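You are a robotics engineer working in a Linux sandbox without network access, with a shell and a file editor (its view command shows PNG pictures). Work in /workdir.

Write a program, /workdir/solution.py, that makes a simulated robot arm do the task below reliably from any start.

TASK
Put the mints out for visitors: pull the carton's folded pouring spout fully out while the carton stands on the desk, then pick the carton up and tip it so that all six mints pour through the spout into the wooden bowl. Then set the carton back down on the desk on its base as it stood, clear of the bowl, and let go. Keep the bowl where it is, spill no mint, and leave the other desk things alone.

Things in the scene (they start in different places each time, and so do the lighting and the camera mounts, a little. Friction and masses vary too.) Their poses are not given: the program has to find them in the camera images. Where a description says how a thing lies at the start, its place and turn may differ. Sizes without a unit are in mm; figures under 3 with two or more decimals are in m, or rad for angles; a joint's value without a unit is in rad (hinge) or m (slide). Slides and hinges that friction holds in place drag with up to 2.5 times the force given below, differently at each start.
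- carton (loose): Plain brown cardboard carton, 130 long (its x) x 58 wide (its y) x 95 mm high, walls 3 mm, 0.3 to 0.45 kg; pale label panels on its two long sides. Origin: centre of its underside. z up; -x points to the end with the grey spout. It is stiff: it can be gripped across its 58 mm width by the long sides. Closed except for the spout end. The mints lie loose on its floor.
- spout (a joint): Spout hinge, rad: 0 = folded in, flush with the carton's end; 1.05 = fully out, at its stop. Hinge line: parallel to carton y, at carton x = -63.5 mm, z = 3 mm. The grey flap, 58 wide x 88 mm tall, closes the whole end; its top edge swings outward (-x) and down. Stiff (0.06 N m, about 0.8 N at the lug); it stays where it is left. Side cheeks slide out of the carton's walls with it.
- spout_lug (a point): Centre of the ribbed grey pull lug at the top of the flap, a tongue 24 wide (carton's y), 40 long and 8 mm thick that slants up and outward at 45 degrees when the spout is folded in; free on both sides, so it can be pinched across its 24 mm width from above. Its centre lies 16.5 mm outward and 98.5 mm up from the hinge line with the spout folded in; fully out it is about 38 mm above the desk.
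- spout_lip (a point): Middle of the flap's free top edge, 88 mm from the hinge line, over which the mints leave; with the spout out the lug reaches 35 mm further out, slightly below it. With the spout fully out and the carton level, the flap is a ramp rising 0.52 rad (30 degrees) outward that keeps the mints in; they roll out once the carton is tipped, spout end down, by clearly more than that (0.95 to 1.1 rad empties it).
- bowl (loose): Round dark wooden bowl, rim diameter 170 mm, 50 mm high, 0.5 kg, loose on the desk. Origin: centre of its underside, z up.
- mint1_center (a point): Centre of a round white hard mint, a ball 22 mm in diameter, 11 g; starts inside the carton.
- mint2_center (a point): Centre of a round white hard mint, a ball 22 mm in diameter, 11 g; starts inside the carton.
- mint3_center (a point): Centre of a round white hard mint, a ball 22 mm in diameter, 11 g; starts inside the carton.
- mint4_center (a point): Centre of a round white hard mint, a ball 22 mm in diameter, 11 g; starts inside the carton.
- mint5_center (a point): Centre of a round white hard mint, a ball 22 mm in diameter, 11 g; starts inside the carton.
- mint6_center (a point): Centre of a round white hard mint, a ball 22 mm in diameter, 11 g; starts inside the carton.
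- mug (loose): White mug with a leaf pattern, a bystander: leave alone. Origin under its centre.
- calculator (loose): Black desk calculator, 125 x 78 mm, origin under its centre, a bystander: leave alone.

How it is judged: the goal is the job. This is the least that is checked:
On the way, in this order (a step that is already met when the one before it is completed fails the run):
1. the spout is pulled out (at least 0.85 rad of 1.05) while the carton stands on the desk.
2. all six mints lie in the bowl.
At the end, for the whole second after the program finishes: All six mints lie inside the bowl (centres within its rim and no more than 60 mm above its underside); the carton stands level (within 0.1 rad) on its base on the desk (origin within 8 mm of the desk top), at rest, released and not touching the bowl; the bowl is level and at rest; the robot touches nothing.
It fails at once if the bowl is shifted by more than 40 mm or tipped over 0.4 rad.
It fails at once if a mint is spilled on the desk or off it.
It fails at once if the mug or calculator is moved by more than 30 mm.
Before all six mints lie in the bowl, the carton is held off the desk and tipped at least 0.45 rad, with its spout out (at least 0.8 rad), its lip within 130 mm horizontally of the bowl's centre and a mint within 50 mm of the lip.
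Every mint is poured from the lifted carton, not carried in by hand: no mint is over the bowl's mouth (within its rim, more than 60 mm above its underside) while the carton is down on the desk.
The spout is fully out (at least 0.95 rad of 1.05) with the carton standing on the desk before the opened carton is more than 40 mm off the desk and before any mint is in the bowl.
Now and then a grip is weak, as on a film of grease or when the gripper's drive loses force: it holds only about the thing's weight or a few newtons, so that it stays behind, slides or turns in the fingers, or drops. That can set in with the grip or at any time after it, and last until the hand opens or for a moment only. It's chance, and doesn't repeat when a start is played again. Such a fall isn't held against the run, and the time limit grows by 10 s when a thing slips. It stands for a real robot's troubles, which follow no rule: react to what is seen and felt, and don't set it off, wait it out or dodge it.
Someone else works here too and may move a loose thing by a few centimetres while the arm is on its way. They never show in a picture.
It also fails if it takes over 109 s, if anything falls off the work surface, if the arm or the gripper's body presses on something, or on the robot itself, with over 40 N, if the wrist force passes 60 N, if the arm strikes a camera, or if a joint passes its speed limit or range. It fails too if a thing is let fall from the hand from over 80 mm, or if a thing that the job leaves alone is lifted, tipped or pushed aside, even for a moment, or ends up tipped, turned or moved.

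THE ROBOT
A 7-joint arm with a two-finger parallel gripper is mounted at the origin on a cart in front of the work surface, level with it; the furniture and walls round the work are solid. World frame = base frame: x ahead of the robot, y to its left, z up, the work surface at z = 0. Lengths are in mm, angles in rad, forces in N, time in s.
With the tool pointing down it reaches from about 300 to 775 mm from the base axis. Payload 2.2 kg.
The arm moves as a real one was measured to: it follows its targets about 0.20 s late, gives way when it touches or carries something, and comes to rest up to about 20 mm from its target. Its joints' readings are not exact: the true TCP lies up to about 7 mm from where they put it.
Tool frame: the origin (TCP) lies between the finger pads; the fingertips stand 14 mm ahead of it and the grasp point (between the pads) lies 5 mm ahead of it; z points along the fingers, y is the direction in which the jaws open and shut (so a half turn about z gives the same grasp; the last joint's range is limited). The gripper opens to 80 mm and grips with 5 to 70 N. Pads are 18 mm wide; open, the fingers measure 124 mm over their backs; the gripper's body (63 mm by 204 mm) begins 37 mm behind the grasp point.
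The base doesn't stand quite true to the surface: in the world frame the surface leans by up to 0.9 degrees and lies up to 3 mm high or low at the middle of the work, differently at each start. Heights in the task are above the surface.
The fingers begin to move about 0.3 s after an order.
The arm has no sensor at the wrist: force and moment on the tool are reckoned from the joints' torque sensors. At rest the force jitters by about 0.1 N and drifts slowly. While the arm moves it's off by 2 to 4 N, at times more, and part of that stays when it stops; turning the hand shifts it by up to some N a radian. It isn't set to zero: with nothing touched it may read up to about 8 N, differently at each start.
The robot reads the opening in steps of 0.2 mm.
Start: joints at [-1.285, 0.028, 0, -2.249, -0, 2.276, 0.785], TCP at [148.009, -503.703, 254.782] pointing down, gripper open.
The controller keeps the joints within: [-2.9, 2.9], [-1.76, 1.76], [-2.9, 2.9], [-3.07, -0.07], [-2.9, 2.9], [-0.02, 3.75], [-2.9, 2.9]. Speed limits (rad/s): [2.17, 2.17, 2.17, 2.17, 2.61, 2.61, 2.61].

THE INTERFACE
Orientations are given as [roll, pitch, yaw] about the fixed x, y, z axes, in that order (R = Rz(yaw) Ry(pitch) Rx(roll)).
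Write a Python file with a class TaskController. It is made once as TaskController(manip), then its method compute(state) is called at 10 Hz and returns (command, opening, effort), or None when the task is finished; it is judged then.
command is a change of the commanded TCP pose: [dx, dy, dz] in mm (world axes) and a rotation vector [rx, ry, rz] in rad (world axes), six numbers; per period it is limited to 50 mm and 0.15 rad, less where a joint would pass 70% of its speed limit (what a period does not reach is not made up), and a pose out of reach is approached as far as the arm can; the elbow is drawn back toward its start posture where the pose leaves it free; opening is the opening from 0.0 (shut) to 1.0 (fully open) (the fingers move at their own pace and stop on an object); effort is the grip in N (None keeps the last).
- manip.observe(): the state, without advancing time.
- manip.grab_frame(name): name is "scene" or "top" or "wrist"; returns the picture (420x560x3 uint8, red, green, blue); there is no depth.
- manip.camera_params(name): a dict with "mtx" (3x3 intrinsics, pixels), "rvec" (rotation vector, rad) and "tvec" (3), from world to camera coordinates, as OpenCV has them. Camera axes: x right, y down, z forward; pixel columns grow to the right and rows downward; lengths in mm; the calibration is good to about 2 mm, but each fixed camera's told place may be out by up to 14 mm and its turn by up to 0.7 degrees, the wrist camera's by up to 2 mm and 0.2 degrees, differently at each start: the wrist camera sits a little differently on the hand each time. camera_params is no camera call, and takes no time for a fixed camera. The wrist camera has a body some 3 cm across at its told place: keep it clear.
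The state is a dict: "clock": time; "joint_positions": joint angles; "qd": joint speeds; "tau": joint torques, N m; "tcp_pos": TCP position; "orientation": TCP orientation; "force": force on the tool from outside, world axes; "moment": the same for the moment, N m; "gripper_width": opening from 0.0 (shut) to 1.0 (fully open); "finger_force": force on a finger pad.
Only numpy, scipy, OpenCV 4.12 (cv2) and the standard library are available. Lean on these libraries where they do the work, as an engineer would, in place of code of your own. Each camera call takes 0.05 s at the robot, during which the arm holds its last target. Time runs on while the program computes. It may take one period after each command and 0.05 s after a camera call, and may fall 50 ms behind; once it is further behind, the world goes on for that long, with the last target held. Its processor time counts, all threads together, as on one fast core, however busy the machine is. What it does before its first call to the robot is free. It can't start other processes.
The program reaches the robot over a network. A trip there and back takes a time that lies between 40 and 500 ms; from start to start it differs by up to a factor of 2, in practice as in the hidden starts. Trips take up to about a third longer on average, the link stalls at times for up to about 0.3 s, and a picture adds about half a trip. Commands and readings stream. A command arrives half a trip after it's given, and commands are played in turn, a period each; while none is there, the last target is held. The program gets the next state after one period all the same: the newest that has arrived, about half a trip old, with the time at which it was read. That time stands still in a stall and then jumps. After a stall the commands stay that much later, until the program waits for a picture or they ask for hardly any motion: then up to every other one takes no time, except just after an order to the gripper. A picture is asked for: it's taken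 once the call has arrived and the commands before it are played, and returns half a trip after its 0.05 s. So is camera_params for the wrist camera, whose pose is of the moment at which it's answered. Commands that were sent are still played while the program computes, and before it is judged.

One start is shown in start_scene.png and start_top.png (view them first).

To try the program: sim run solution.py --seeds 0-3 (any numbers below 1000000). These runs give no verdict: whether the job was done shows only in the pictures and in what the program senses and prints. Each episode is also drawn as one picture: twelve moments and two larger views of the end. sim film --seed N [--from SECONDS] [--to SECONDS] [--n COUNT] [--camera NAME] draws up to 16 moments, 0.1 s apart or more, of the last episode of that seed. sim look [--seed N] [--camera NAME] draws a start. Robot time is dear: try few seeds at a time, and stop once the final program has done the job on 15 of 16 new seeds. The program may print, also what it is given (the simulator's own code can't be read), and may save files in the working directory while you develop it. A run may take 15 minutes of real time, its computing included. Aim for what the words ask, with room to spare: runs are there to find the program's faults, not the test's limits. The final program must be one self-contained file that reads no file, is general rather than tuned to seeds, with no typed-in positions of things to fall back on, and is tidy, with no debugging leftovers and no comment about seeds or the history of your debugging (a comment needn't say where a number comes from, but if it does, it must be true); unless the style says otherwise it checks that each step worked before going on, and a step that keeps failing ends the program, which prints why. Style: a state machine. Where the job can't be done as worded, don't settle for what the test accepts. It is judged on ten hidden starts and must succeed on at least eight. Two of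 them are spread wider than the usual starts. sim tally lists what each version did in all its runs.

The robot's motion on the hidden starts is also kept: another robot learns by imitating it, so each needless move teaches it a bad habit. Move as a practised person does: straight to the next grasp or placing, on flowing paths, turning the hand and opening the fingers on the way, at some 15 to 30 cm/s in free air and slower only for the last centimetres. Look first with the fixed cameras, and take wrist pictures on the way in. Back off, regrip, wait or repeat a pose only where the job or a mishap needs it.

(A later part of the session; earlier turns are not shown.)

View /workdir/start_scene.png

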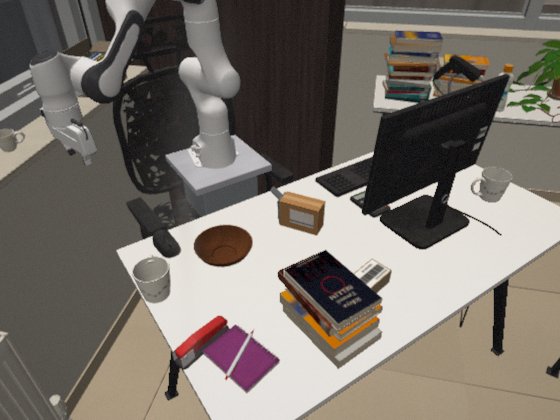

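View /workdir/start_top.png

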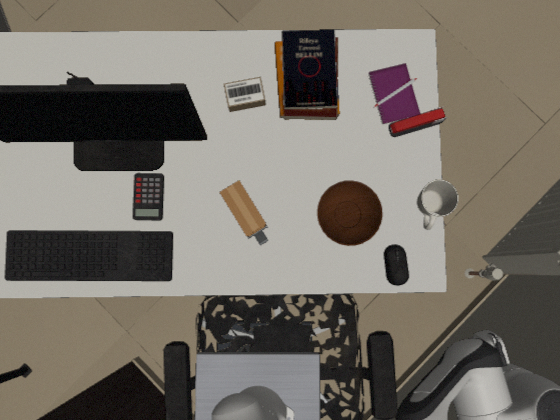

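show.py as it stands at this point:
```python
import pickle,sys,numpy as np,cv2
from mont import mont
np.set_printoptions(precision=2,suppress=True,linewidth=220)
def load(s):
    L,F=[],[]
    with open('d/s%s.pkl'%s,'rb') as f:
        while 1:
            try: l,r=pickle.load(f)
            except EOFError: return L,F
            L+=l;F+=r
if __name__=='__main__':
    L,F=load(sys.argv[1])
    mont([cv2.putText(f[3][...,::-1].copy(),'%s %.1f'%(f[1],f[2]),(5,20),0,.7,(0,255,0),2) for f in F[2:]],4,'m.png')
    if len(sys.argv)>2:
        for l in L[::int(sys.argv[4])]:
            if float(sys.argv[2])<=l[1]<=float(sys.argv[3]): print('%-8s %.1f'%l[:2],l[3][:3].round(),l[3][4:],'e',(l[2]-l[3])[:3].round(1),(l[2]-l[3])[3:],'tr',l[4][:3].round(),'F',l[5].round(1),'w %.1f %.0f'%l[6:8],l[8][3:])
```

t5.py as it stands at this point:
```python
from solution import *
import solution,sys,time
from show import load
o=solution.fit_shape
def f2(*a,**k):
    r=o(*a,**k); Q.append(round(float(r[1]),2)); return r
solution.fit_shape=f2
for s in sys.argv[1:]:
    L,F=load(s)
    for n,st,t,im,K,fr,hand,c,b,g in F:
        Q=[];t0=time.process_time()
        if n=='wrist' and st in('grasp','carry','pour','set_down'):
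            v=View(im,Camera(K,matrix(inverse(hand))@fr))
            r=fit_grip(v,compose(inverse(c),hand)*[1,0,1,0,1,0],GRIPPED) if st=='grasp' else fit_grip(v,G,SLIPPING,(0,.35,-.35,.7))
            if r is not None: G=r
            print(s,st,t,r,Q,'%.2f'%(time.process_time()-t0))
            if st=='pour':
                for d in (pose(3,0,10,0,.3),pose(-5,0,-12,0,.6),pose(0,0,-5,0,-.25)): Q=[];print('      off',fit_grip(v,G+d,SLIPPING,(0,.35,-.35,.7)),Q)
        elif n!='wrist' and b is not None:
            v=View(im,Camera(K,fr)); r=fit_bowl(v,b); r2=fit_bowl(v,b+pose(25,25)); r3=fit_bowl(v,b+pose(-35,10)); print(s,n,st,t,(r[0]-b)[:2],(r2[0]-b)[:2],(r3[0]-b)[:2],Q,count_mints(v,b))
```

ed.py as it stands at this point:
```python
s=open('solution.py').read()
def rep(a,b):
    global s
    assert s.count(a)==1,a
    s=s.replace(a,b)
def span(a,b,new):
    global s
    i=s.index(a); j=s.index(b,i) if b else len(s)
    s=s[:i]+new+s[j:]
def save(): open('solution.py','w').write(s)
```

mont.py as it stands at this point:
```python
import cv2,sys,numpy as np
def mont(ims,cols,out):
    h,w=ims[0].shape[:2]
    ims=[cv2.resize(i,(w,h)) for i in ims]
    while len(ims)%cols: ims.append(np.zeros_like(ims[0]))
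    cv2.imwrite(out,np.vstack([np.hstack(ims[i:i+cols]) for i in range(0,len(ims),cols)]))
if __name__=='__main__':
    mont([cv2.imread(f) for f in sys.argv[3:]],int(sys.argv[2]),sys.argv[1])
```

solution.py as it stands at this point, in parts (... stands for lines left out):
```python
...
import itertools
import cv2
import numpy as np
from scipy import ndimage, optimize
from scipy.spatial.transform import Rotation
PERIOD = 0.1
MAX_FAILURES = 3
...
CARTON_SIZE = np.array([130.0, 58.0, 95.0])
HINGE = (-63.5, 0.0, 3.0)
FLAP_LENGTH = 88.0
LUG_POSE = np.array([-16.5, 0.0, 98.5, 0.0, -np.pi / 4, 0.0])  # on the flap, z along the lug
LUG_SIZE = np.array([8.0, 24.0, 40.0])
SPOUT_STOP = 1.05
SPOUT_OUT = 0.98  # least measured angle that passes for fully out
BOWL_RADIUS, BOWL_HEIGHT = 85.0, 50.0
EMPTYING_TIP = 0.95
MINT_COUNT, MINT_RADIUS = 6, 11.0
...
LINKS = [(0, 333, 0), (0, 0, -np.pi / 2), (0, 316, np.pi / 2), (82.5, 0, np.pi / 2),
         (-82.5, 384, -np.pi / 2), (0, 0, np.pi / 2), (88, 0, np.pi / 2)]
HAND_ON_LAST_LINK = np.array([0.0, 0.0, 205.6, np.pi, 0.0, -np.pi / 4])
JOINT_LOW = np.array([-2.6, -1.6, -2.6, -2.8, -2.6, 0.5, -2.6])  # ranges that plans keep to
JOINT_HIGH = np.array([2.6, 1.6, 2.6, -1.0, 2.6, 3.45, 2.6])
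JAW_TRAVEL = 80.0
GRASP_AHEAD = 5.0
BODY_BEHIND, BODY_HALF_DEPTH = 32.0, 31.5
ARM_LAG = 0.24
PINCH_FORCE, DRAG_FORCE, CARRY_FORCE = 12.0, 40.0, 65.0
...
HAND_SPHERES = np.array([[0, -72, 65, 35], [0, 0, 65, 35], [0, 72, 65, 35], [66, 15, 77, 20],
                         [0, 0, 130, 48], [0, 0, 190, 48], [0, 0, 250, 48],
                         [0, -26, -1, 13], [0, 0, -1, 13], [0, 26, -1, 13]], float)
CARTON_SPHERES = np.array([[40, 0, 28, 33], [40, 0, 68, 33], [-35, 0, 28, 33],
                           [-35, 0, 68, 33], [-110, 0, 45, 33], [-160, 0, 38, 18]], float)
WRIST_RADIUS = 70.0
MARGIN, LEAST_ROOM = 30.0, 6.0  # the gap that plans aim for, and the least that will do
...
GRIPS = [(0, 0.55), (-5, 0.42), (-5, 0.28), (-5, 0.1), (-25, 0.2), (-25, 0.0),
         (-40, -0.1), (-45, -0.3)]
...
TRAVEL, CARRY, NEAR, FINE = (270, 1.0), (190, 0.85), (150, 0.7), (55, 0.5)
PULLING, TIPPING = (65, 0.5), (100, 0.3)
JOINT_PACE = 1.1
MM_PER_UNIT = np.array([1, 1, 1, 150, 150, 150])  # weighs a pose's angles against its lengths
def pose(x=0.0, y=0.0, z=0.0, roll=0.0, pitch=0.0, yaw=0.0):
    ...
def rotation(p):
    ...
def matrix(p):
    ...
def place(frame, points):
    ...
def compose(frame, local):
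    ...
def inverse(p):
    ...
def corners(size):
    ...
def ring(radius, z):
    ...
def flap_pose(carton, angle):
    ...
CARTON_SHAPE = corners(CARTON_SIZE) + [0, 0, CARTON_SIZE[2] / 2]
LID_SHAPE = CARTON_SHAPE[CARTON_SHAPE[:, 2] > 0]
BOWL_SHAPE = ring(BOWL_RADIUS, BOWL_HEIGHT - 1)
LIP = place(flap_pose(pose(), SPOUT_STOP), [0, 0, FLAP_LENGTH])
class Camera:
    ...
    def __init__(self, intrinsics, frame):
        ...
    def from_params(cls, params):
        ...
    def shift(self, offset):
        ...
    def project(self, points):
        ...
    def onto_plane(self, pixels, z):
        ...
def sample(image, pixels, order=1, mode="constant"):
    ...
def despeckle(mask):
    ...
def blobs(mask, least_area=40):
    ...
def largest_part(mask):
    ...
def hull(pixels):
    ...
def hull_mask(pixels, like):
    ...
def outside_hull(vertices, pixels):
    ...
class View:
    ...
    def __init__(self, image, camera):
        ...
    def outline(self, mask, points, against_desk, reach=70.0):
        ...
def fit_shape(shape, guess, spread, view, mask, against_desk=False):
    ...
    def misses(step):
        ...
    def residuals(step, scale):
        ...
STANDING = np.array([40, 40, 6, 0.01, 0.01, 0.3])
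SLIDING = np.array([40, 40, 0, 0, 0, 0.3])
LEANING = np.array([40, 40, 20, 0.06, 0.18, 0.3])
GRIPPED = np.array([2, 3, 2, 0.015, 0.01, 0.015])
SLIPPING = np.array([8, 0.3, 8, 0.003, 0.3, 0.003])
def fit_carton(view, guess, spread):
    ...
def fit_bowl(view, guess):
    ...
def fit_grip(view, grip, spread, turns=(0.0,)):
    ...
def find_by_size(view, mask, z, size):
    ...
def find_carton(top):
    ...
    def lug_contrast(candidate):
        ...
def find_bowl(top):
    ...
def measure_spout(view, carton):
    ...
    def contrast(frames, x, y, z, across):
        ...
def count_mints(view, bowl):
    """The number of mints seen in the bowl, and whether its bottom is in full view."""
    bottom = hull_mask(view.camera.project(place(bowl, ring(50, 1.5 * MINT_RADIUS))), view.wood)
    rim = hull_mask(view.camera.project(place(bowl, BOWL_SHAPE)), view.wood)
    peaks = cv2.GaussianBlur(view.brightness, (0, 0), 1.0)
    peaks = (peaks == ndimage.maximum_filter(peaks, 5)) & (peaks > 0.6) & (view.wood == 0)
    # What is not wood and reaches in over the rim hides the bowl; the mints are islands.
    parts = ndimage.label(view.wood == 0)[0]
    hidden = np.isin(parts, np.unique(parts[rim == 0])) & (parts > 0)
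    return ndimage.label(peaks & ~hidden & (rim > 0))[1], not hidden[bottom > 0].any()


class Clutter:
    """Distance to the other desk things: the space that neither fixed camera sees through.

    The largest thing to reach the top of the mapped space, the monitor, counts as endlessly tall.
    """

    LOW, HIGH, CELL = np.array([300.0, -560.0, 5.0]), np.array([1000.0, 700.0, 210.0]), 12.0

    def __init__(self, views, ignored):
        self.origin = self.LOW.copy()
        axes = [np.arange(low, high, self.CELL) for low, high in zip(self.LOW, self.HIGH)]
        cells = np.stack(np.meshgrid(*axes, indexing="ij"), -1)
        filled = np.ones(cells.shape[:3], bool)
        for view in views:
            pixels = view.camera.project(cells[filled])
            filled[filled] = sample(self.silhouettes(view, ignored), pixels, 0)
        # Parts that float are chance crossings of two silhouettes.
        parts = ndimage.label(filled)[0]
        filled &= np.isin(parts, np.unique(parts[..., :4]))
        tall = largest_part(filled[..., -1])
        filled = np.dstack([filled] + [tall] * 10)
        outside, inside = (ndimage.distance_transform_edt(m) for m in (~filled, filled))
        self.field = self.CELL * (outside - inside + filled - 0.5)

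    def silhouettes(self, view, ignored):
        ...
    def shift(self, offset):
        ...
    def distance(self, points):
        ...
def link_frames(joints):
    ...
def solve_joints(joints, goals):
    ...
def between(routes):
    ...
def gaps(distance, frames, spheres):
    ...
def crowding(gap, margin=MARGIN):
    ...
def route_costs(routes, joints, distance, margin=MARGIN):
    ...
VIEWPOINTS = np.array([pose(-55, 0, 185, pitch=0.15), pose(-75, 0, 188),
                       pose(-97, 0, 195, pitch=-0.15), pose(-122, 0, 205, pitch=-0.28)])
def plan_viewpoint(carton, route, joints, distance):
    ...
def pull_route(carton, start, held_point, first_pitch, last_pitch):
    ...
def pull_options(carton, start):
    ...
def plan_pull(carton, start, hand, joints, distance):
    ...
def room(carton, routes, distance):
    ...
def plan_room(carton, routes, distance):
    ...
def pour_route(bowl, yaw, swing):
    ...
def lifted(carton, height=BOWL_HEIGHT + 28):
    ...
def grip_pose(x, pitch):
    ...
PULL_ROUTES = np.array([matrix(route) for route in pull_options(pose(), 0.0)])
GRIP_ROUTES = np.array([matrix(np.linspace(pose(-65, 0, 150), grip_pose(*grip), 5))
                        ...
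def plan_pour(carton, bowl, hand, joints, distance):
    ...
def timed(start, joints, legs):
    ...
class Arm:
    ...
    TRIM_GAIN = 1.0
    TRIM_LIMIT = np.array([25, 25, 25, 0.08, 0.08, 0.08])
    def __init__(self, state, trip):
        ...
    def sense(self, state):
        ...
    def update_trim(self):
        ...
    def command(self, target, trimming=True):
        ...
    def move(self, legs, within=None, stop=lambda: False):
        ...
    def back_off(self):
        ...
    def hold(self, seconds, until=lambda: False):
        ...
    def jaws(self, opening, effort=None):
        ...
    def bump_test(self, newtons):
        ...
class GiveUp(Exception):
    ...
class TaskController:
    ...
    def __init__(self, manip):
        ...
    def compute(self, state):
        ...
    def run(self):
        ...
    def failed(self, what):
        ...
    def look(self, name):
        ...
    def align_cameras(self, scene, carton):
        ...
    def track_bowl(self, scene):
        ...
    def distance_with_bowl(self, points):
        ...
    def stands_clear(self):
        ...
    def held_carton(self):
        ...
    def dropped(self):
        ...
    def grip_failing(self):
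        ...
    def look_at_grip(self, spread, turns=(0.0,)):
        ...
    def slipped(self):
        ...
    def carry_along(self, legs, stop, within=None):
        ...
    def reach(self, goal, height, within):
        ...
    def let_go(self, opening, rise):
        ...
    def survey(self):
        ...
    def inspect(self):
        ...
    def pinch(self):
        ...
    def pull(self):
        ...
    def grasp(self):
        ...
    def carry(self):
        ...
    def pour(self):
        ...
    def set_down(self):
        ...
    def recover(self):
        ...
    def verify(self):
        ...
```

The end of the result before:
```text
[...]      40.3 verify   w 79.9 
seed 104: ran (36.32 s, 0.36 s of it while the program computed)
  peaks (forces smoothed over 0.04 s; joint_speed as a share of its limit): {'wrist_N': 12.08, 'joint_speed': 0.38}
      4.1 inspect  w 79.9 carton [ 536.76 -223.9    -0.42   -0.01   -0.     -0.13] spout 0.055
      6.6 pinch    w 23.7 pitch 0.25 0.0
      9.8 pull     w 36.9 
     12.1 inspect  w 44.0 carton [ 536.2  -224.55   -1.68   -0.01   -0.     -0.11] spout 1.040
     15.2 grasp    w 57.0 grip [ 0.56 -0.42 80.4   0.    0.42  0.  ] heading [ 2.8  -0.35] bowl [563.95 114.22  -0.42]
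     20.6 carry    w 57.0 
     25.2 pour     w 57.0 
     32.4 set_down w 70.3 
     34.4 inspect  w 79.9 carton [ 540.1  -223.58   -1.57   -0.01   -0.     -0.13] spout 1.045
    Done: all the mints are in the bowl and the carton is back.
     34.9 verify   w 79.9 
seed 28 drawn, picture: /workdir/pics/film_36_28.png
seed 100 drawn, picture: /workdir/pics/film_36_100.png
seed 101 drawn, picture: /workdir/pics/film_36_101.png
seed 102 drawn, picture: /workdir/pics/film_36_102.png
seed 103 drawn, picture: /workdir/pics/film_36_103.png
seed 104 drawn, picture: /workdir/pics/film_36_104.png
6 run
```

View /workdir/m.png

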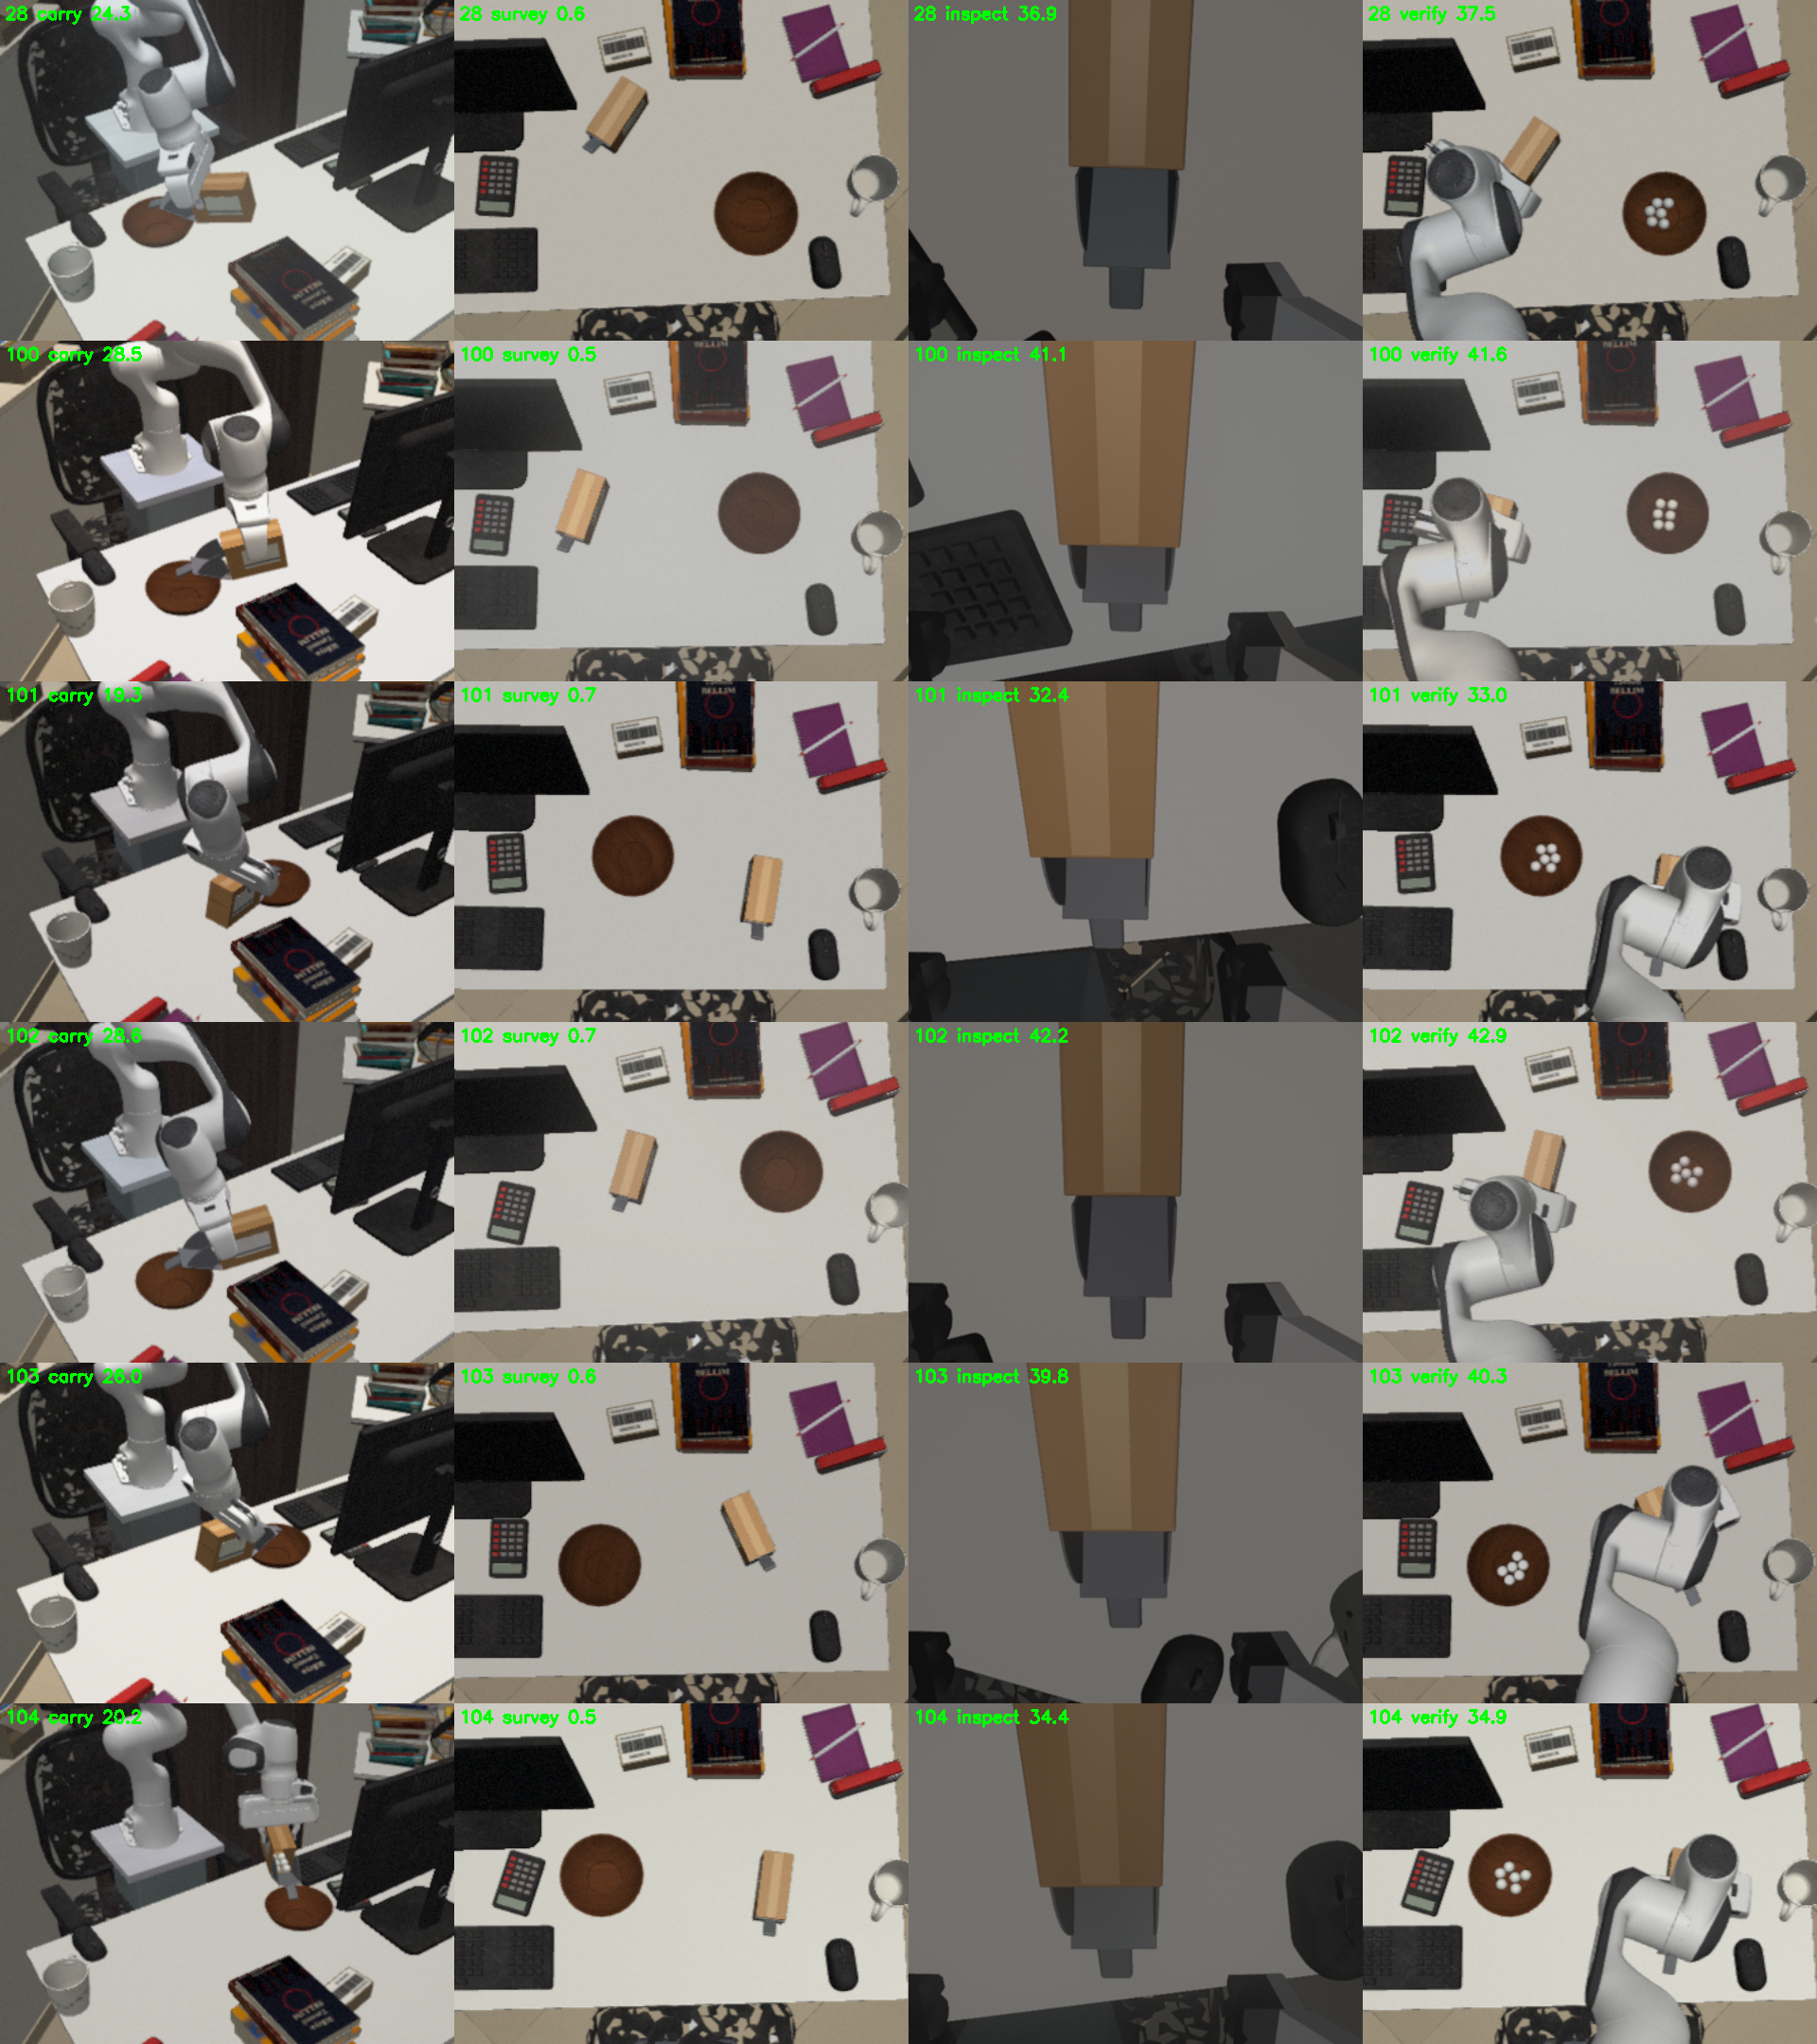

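```bash
cd /workdir; python3 show.py 102 17 19.1 2 | cut -c1-150;python3 show.py 103 15 16.8 2 | cut -c1-150; python3 t5.py 102 103 100 28| grep -v -e scene -e top
python3 - <<'E'
from ed import *
rep('''        tall = largest_part(filled[..., -1])
        filled = np.dstack([filled] + [tall] * 10)
''','''        screen = largest_part(filled[..., -1])
        filled = np.dstack([filled] + [screen] * 10)
        if screen.any():
            rows, columns = np.nonzero(screen)
            front = rows[columns < columns.min() + 4].min()
            filled[:front, columns.min():, self.FLAT_CELLS:] = False
''')
rep("parts[..., :4]","parts[..., :self.FLAT_CELLS]")
rep("210.0]), 12.0\n","210.0]), 12.0\n    FLAT_CELLS = 3\n")
rep("    The largest thing to reach the top of the mapped space, the monitor, counts as endlessly tall.\n","""    The largest thing to reach the top of the mapped space is the monitor's screen, and counts
    as endlessly tall. The things in front of it, which it hides from the side, count as flat.
""")
save()
E
python3 t4.py | grep -E "ROOM|\(|yaw 2\.[2-9]|grip -4"
cat > t8.py <<'E'
from solution import *
import glob,re,sys
from show import load
from mont import mont
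ims=[]
for s in sys.argv[1:] or sorted(int(re.findall(r'\d+',f)[0]) for f in glob.glob('d/s*.pkl')):
    L,F=load(s); top,sc=[View(f[3],Camera(f[4],f[5])) for f in F[:2]]
    c,b=find_carton(top),find_bowl(top); r=fit_bowl(sc,b); sc.camera.shift((b-r[0])[:3])
    lug = place(compose(flap_pose(c, 0.1), LUG_POSE), corners(LUG_SIZE + 10))
    cl=Clutter([top,sc],[place(c,CARTON_SHAPE),lug,place(b,BOWL_SHAPE)]); print(s,'%.2f %.2f'%(r[1],fit_carton(sc,c,SLIDING)[1]),(r[0]-b)[:2])
    h=((cl.field<0)*np.arange(1,cl.field.shape[2]+1)).max(2)[::-1,::-1][:,20:]
    ims.append(cv2.putText(cv2.resize(cv2.applyColorMap((h*9).astype('u1'),cv2.COLORMAP_JET),None,fx=5,fy=5,interpolation=0),str(s),(5,20),0,.7,(255,255,255)))
mont(ims,4,'m.png')
E
python3 t8.py
```

View /workdir/m.png

```text
grasp    17.4 [586.  72.  71.] [-0.11 -0.26] e [ 0.9 -0.3 -2.7] [-0.01  0.    0.  ] tr [10.  4. -5.] F [ 1.8 -1.8 -0.2] w 71.5 0 [-2.12 -0.08  2.74  1
grasp    18.2 [586.  72.  71.] [-0.11 -0.26] e [ 0.9 -0.1 -2.7] [-0.01  0.    0.  ] tr [10.  4. -5.] F [ 1.9 -1.8  0.6] w 57.5 11 [-2.12 -0.08  2.74  
grasp    18.4 [586.  72.  71.] [-0.11 -0.26] e [ 0.9 -0.1 -2.7] [-0.01  0.    0.  ] tr [10.  4. -5.] F [ 1.6 -1.9  0.5] w 57.5 11 [-2.12 -0.08  2.74  
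grasp    18.6 [586.  72.  71.] [-0.11 -0.26] e [ 0.9 -0.1 -2.7] [-0.01  0.    0.  ] tr [10.  4. -5.] F [ 1.7 -1.7  0.5] w 57.5 11 [-2.12 -0.08  2.74  
grasp    18.8 [586.  72.  71.] [-0.11 -0.26] e [ 0.9 -0.1 -2.7] [-0.01  0.    0.  ] tr [10.  4. -5.] F [ 1.9 -1.7  0.4] w 57.5 11 [-2.12 -0.08  2.74  
inspect  19.0 [586.  72.  71.] [-0.11 -0.26] e [ 1.  -0.4 -3.3] [-0.01  0.    0.  ] tr [10.  4. -4.] F [ 2.  -1.2  0.8] w 69.1 0 [-2.12 -0.08  2.74  1
grasp    15.3 [ 601. -208.   87.] [0.55 0.42] e [ 4.1 -0.7 -3.2] [ 0.01 -0.01  0.  ] tr [ 8. -1. -1.] F [-2.   1.7  1.2] w 79.9 0 [-1.41 -0.25  1.82  
grasp    15.5 [ 601. -208.   87.] [0.55 0.42] e [ 4.5 -0.7 -2.9] [ 0.01 -0.01  0.  ] tr [ 8. -1. -1.] F [-2.2  1.   1.3] w 67.6 0 [-1.4  -0.25  1.82  
grasp    16.1 [ 601. -208.   87.] [0.55 0.42] e [ 4.4 -0.7 -2.6] [ 0.01 -0.    0.  ] tr [ 8. -1. -1.] F [-1.1  2.2  1.2] w 57.5 19 [-1.4  -0.25  1.82 
grasp    16.3 [ 601. -208.   87.] [0.55 0.42] e [ 4.4 -0.7 -2.6] [ 0.01 -0.    0.  ] tr [ 8. -1. -1.] F [-1.2  2.1  1.3] w 57.5 19 [-1.4  -0.25  1.82 
grasp    16.5 [ 601. -208.   87.] [0.55 0.42] e [ 4.4 -0.7 -2.6] [ 0.01 -0.    0.  ] tr [ 8. -1. -1.] F [-0.9  2.3  1.3] w 57.5 19 [-1.4  -0.25  1.82 
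grasp    16.7 [ 601. -208.   87.] [0.55 0.42] e [ 4.4 -0.7 -2.6] [ 0.01 -0.    0.  ] tr [ 8. -1. -1.] F [-1.5  1.5  1.8] w 59.6 0 [-1.4  -0.25  1.82  
102 grasp 18.225 [-39.11   0.3   69.55  -0.    -0.1   -0.01] [1.0] 0.03
102 grasp 24.9917 [-38.93   0.54  69.22  -0.    -0.1   -0.02] [1.0] 0.03
102 carry 29.1333 [-38.9    0.54  69.62  -0.    -0.1   -0.02] [1.0] 0.03
102 pour 33.625 [-38.92   0.54  69.43  -0.    -0.1   -0.02] [1.0] 0.04
      off [-36.61   0.6   69.72  -0.    -0.1   -0.02] [1.0]
      off [-48.94   0.67  51.32  -0.     0.52  -0.02] [0.94]
      off [-38.57   0.5   69.27  -0.    -0.1   -0.02] [1.0]
103 grasp 16.1333 [ 5.2   1.   83.55  0.01  0.55 -0.  ] [1.0] 0.04
103 grasp 22.2667 [ 2.62  0.93 86.07  0.01  0.54  0.01] [1.0] 0.04
103 carry 26.45 [ 2.58  1.06 86.05  0.01  0.54  0.01] [1.0] 0.04
103 pour 31.075 [ 2.56  1.05 86.05  0.01  0.53  0.01] [1.0] 0.05
      off [ 2.57  1.09 86.08  0.01  0.53  0.  ] [1.0]
      off [ 2.58  1.12 86.12  0.01  0.53  0.  ] [0.0, 1.0]
      off [ 2.57  1.02 86.04  0.01  0.53  0.01] [1.0]
100 grasp 8.725 [-47.25   0.31  78.55  -0.    -0.31  -0.03] [1.0] 0.03
100 grasp 25.2417 [-2.4  -0.3  70.64 -0.    0.12 -0.  ] [0.94] 0.05
100 carry 28.9167 [-2.44 -0.39 70.72 -0.    0.11 -0.  ] [0.99] 0.04
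100 pour 33.2083 [-2.41 -0.43 70.71 -0.    0.11 -0.  ] [0.8] 0.04
      off [-2.41 -0.42 70.81 -0.01  0.11 -0.  ] [0.8]
      off [-2.41 -0.43 70.72 -0.    0.11 -0.  ] [0.0, 0.8]
      off [-2.41 -0.43 70.72 -0.01  0.11 -0.  ] [0.8]
28 grasp 20.7583 [-39.6   -0.21  71.04   0.    -0.09   0.01] [1.0] 0.04
28 carry 24.8333 [-39.62  -0.21  71.54   0.    -0.1    0.01] [1.0] 0.04
28 pour 29.225 [-39.62  -0.21  71.46   0.    -0.09   0.01] [1.0] 0.04
      off [-36.13  -0.15  71.73   0.    -0.09   0.01] [0.91]
      off [-45.2   -0.29  71.13   0.    -0.09   0.01] [0.0, 0.91]
      off [-39.87  -0.24  71.32   0.    -0.1    0.01] [1.0]
1 [ 525. -199.] 0.17 [653.  45.] vp 0.15 pull 0.25 0.00 q4 -2.60| grip 0 0.55 yaw -1.60 0.7 q4 -1.6 q5 0.6 q6 2.5 q7 2.2 [(2, (13, 'mon'))]
ROOM 9 -9 31 [25. 50.  0.  0.  0.  0.]
9 [ 578. -252.] 0.26 [678.  11.] vp 0.15 pull 0.30 0.15 q4 -2.25| grip 0 0.55 yaw -1.80 0.7 q4 -1.3 q5 0.5 q6 2.4 q7 2.3 [(1, (-7, 'mouse')), (2, (22, 'mon')), (3, (21, 'book'))]
13 [635.  60.] 0.29 [ 545. -286.] vp 0.00 pull 0.10 -0.25 q4 -2.57| grip -45 -0.30 yaw 0.80 -0.0 q4 -1.9 q5 1.4 q6 3.0 q7 1.7 []
ROOM 17 6 5 [ 0. 25.  0.  0.  0.  0.]
17 [ 573. -290.] -0.15 [602.  48.] vp 0.15 pull 0.10 -0.25 q4 -2.52| grip 0 0.55 yaw -1.20 0.0 q4 -1.2 q5 0.6 q6 2.4 q7 2.5 [(1, (21, 'mouse')), (2, (20, 'mug'))]
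18 [ 494. -219.] 0.30 [570.  94.] vp 0.15 pull 0.10 -0.25 q4 -2.62| grip -5 0.10 yaw 2.40 -0.0 q4 -1.7 q5 0.6 q6 2.6 q7 1.8 [(1, (18, 'mouse'))]
24 [ 545. -174.] -0.10 [568.  82.] vp 0.15 pull 0.25 0.00 q4 -2.65| grip -5 0.10 yaw 2.40 -0.0 q4 -1.7 q5 0.6 q6 2.6 q7 1.8 []
ROOM 28 1 -51 [-75.   0.   0.   0.   0.   0.]
28 [690.  50.] -0.59 [ 484. -226.] vp -0.28 pull -0.25 -0.25 q4 -2.18| grip 0 0.55 yaw 0.60 -0.0 q4 -0.9 q5 0.8 q6 2.6 q7 1.8 [(1, (18, 'mon')), (2, (-32, 'mon'))]
29 [ 642. -109.] 0.38 [607.  84.] vp 0.15 pull 0.25 0.00 q4 -2.30| grip 0 0.55 yaw -1.40 0.0 q4 -1.2 q5 0.6 q6 2.3 q7 2.7 [(2, (12, 'mon'))]
30 [682.  22.] 0.72 [ 588. -209.] vp 0.15 pull 0.30 0.15 q4 -2.06| grip -40 -0.10 yaw 1.20 -0.0 q4 -1.8 q5 1.0 q6 2.6 q7 1.6 []
34 [580. 139.] 0.05 [ 647. -126.] vp 0.15 pull 0.25 0.00 q4 -2.58| grip -40 -0.10 yaw 2.00 -0.0 q4 -1.0 q5 0.6 q6 2.8 q7 1.6 []
ROOM 35 -23 15 [ 0.  50.   0.   0.   0.  -0.5]
35 [ 520. -270.] 0.41 [520.  35.] vp 0.15 pull -0.10 -0.25 q4 -2.41| grip -5 0.42 yaw -0.80 0.0 q4 -1.8 q5 1.1 q6 2.7 q7 2.6 [(1, (-13, 'mouse')), (3, (17, 'mouse'))]
37 [ 495. -177.] 0.19 [607.  92.] vp 0.15 pull 0.25 0.00 q4 -2.71| grip 0 0.55 yaw -1.40 0.0 q4 -1.7 q5 0.6 q6 2.3 q7 2.7 [(2, (5, 'mon'))]
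38 [626.  80.] 0.09 [ 557. -301.] vp -0.15 pull 0.10 -0.25 q4 -2.60| grip -45 -0.30 yaw 1.00 -0.3 q4 -1.9 q5 1.5 q6 3.0 q7 1.7 [(3, (17, 'mon'))]
39 [ 566. -130.] 0.05 [574. 122.] vp 0.15 pull 0.25 0.00 q4 -2.61| grip 0 0.55 yaw 2.40 -0.0 q4 -1.6 q5 0.6 q6 2.5 q7 1.6 []
ROOM 43 35 -13 [-50.   0.   0.   0.   0.   0.]
43 [686.  44.] -0.21 [ 609. -316.] vp -0.28 pull -0.25 -0.25 q4 -2.36| grip -45 -0.30 yaw 1.80 -0.3 q4 -1.0 q5 0.8 q6 2.9 q7 1.5 [(2, (21, 'mon'))]
ROOM 51 1 30 [25. 25.  0.  0.  0.  0.]
51 [ 603. -262.] 0.15 [587. -69.] vp 0.15 pull 0.30 0.15 q4 -2.19| grip -5 0.42 yaw -1.00 0.0 q4 -1.3 q5 0.9 q6 2.7 q7 2.4 [(1, (2, 'mouse'))]
52 [ 551. -308.] -0.74 [639.  12.] vp 0.15 pull 0.25 0.00 q4 -2.46| grip -45 -0.30 yaw 2.80 -0.7 q4 -1.1 q5 0.8 q6 3.0 q7 2.0 [(2, (18, 'mon'))]
55 [ 547. -237.] -0.00 [566.  73.] vp 0.15 pull 0.10 -0.25 q4 -2.62| grip -5 0.10 yaw 2.40 -0.0 q4 -1.7 q5 0.6 q6 2.6 q7 1.8 []
61 [ 626. -185.] 0.25 [646. 109.] vp 0.15 pull 0.25 0.00 q4 -2.30| grip 0 0.55 yaw -2.00 0.7 q4 -1.2 q5 0.6 q6 2.5 q7 2.6 [(2, (-22, 'mon'))]
ROOM 63 54 5 [-25.   0.   0.   0.   0.   0.]
63 [641.  84.] 0.07 [ 623. -287.] vp -0.15 pull 0.10 -0.25 q4 -2.55| grip -45 -0.30 yaw 1.40 -0.0 q4 -1.1 q5 0.9 q6 3.0 q7 1.4 [(3, (7, 'mon'))]
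64 [631.  56.] -0.28 [ 596. -187.] vp 0.00 pull 0.10 -0.10 q4 -2.47| grip -45 -0.30 yaw 1.00 -0.0 q4 -1.9 q5 1.1 q6 3.0 q7 1.6 []
66 [644.  67.] 0.02 [ 624. -318.] vp -0.15 pull 0.10 -0.25 q4 -2.55| grip -45 -0.30 yaw 1.40 -0.0 q4 -0.9 q5 0.8 q6 3.0 q7 1.4 []
67 [ 524. -304.] -0.43 [ 573. -108.] vp 0.15 pull 0.25 0.00 q4 -2.56| grip -40 -0.10 yaw 0.80 -0.0 q4 -2.0 q5 1.5 q6 2.8 q7 1.7 []
73 [ 552. -306.] -0.69 [588. -50.] vp 0.15 pull 0.25 0.00 q4 -2.46| grip -40 -0.10 yaw 1.60 -0.0 q4 -1.8 q5 0.9 q6 2.7 q7 1.6 []
75 [ 624. -170.] 0.08 [607.  55.] vp 0.15 pull 0.25 0.00 q4 -2.38| grip -5 0.42 yaw -1.20 0.0 q4 -1.4 q5 0.8 q6 2.4 q7 2.7 [(2, (22, 'mon'))]
ROOM 78 13 -11 [ 0. 50.  0.  0.  0.  0.]
78 [ 557. -334.] -0.33 [539.   6.] vp 0.15 pull -0.10 -0.25 q4 -2.53| grip -45 -0.30 yaw 1.20 -0.0 q4 -2.0 q5 1.5 q6 3.0 q7 1.8 [(1, (6, 'mouse')), (2, (9, 'mug'))]
81 [ 530. -305.] -0.27 [561.  46.] vp 0.15 pull 0.10 -0.25 q4 -2.63| grip -45 -0.30 yaw 2.00 -0.0 q4 -1.7 q5 0.9 q6 3.1 q7 1.7 []
ROOM 82 -40 4 [50.  50.   0.   0.   0.  -0.5]
82 [ 616. -318.] 0.33 [548.  21.] vp -0.28 pull -0.50 -0.50 q4 -2.10| grip 0 0.55 yaw -1.00 0.0 q4 -1.0 q5 0.8 q6 2.5 q7 2.4 [(1, (-6, 'mug')), (3, (18, 'mug'))]
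83 [ 570. -165.] 0.19 [627.  61.] vp 0.15 pull 0.25 0.00 q4 -2.52| grip 0 0.55 yaw -1.80 0.7 q4 -1.5 q5 0.6 q6 2.4 q7 2.4 [(2, (11, 'mon'))]
87 [613.  89.] 0.60 [ 653. -225.] vp 0.00 pull 0.10 -0.10 q4 -2.49| grip -40 -0.10 yaw 2.00 -0.3 q4 -1.0 q5 0.8 q6 2.7 q7 1.6 [(3, (17, 'mon'))]
ROOM 88 -15 22 [-50.  50.   0.   0.   0.   0.]
88 [ 543. -259.] 0.32 [534.  29.] vp 0.15 pull -0.10 -0.25 q4 -2.43| grip -5 0.42 yaw -0.80 0.0 q4 -1.7 q5 1.1 q6 2.7 q7 2.6 [(1, (-13, 'mouse'))]
89 [ 579. -131.] -0.50 [557. 120.] vp 0.15 pull 0.25 0.00 q4 -2.57| grip -5 0.10 yaw 2.20 -0.0 q4 -1.9 q5 0.7 q6 2.6 q7 1.7 []
ROOM 92 -17 -19 [25. 50.  0.  0.  0.  0.]
92 [ 606. -337.] -0.27 [575. -77.] vp 0.00 pull -0.50 -0.50 q4 -2.47| grip -5 0.42 yaw -1.00 0.0 q4 -1.0 q5 1.0 q6 2.7 q7 2.5 [(1, (-4, 'mouse')), (2, (9, 'mug'))]
ROOM 93 34 1 [ 0. 25.  0.  0.  0.  0.]
93 [ 569. -342.] -0.63 [665.  20.] vp 0.15 pull 0.10 -0.25 q4 -2.50| grip -45 -0.30 yaw 2.00 -0.0 q4 -1.1 q5 0.8 q6 3.0 q7 1.5 [(2, (-26, 'mon')), (3, (12, 'mug'))]
95 [ 522. -301.] -0.43 [653. 148.] vp 0.15 pull 0.25 0.00 q4 -2.57| grip 0 0.55 yaw -1.80 0.3 q4 -1.4 q5 0.5 q6 2.4 q7 2.8 [(2, (-35, 'mon')), (3, (9, 'mon'))]
96 [680.   1.] 0.12 [ 562. -250.] vp 0.00 pull 0.10 -0.25 q4 -2.45| grip -40 -0.10 yaw 1.20 -0.0 q4 -1.8 q5 1.0 q6 2.7 q7 1.6 []
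99 [ 651. -196.] 0.62 [514.   5.] vp 0.15 pull 0.25 0.00 q4 -2.03| grip -5 0.10 yaw 1.60 -0.0 q4 -1.6 q5 1.0 q6 2.5 q7 1.6 [(1, (19, 'mug'))]
0 0.73 0.79 [-27.15  11.81]
1 1.00 1.00 [ 23.02 -23.65]
2 1.00 0.92 [-17.03   6.57]
3 0.96 0.85 [16.12 -1.75]
14 0.97 0.84 [-5.08 -6.24]
28 1.00 0.69 [-9.19  5.16]
35 1.00 0.99 [  2.29 -14.04]
37 1.00 0.86 [18.66 -7.38]
61 1.00 0.87 [-0.59 15.89]
63 0.98 1.00 [ 9.08 25.96]
82 1.00 0.92 [ 8.76 -6.8 ]
100 1.00 0.98 [ 8.9  30.13]
101 1.00 0.81 [ 4.45 -3.08]
102 1.00 0.96 [-23.12  -8.77]
103 0.90 0.78 [ 12.81 -43.94]
104 1.00 0.87 [ 28.87 -10.49]
```

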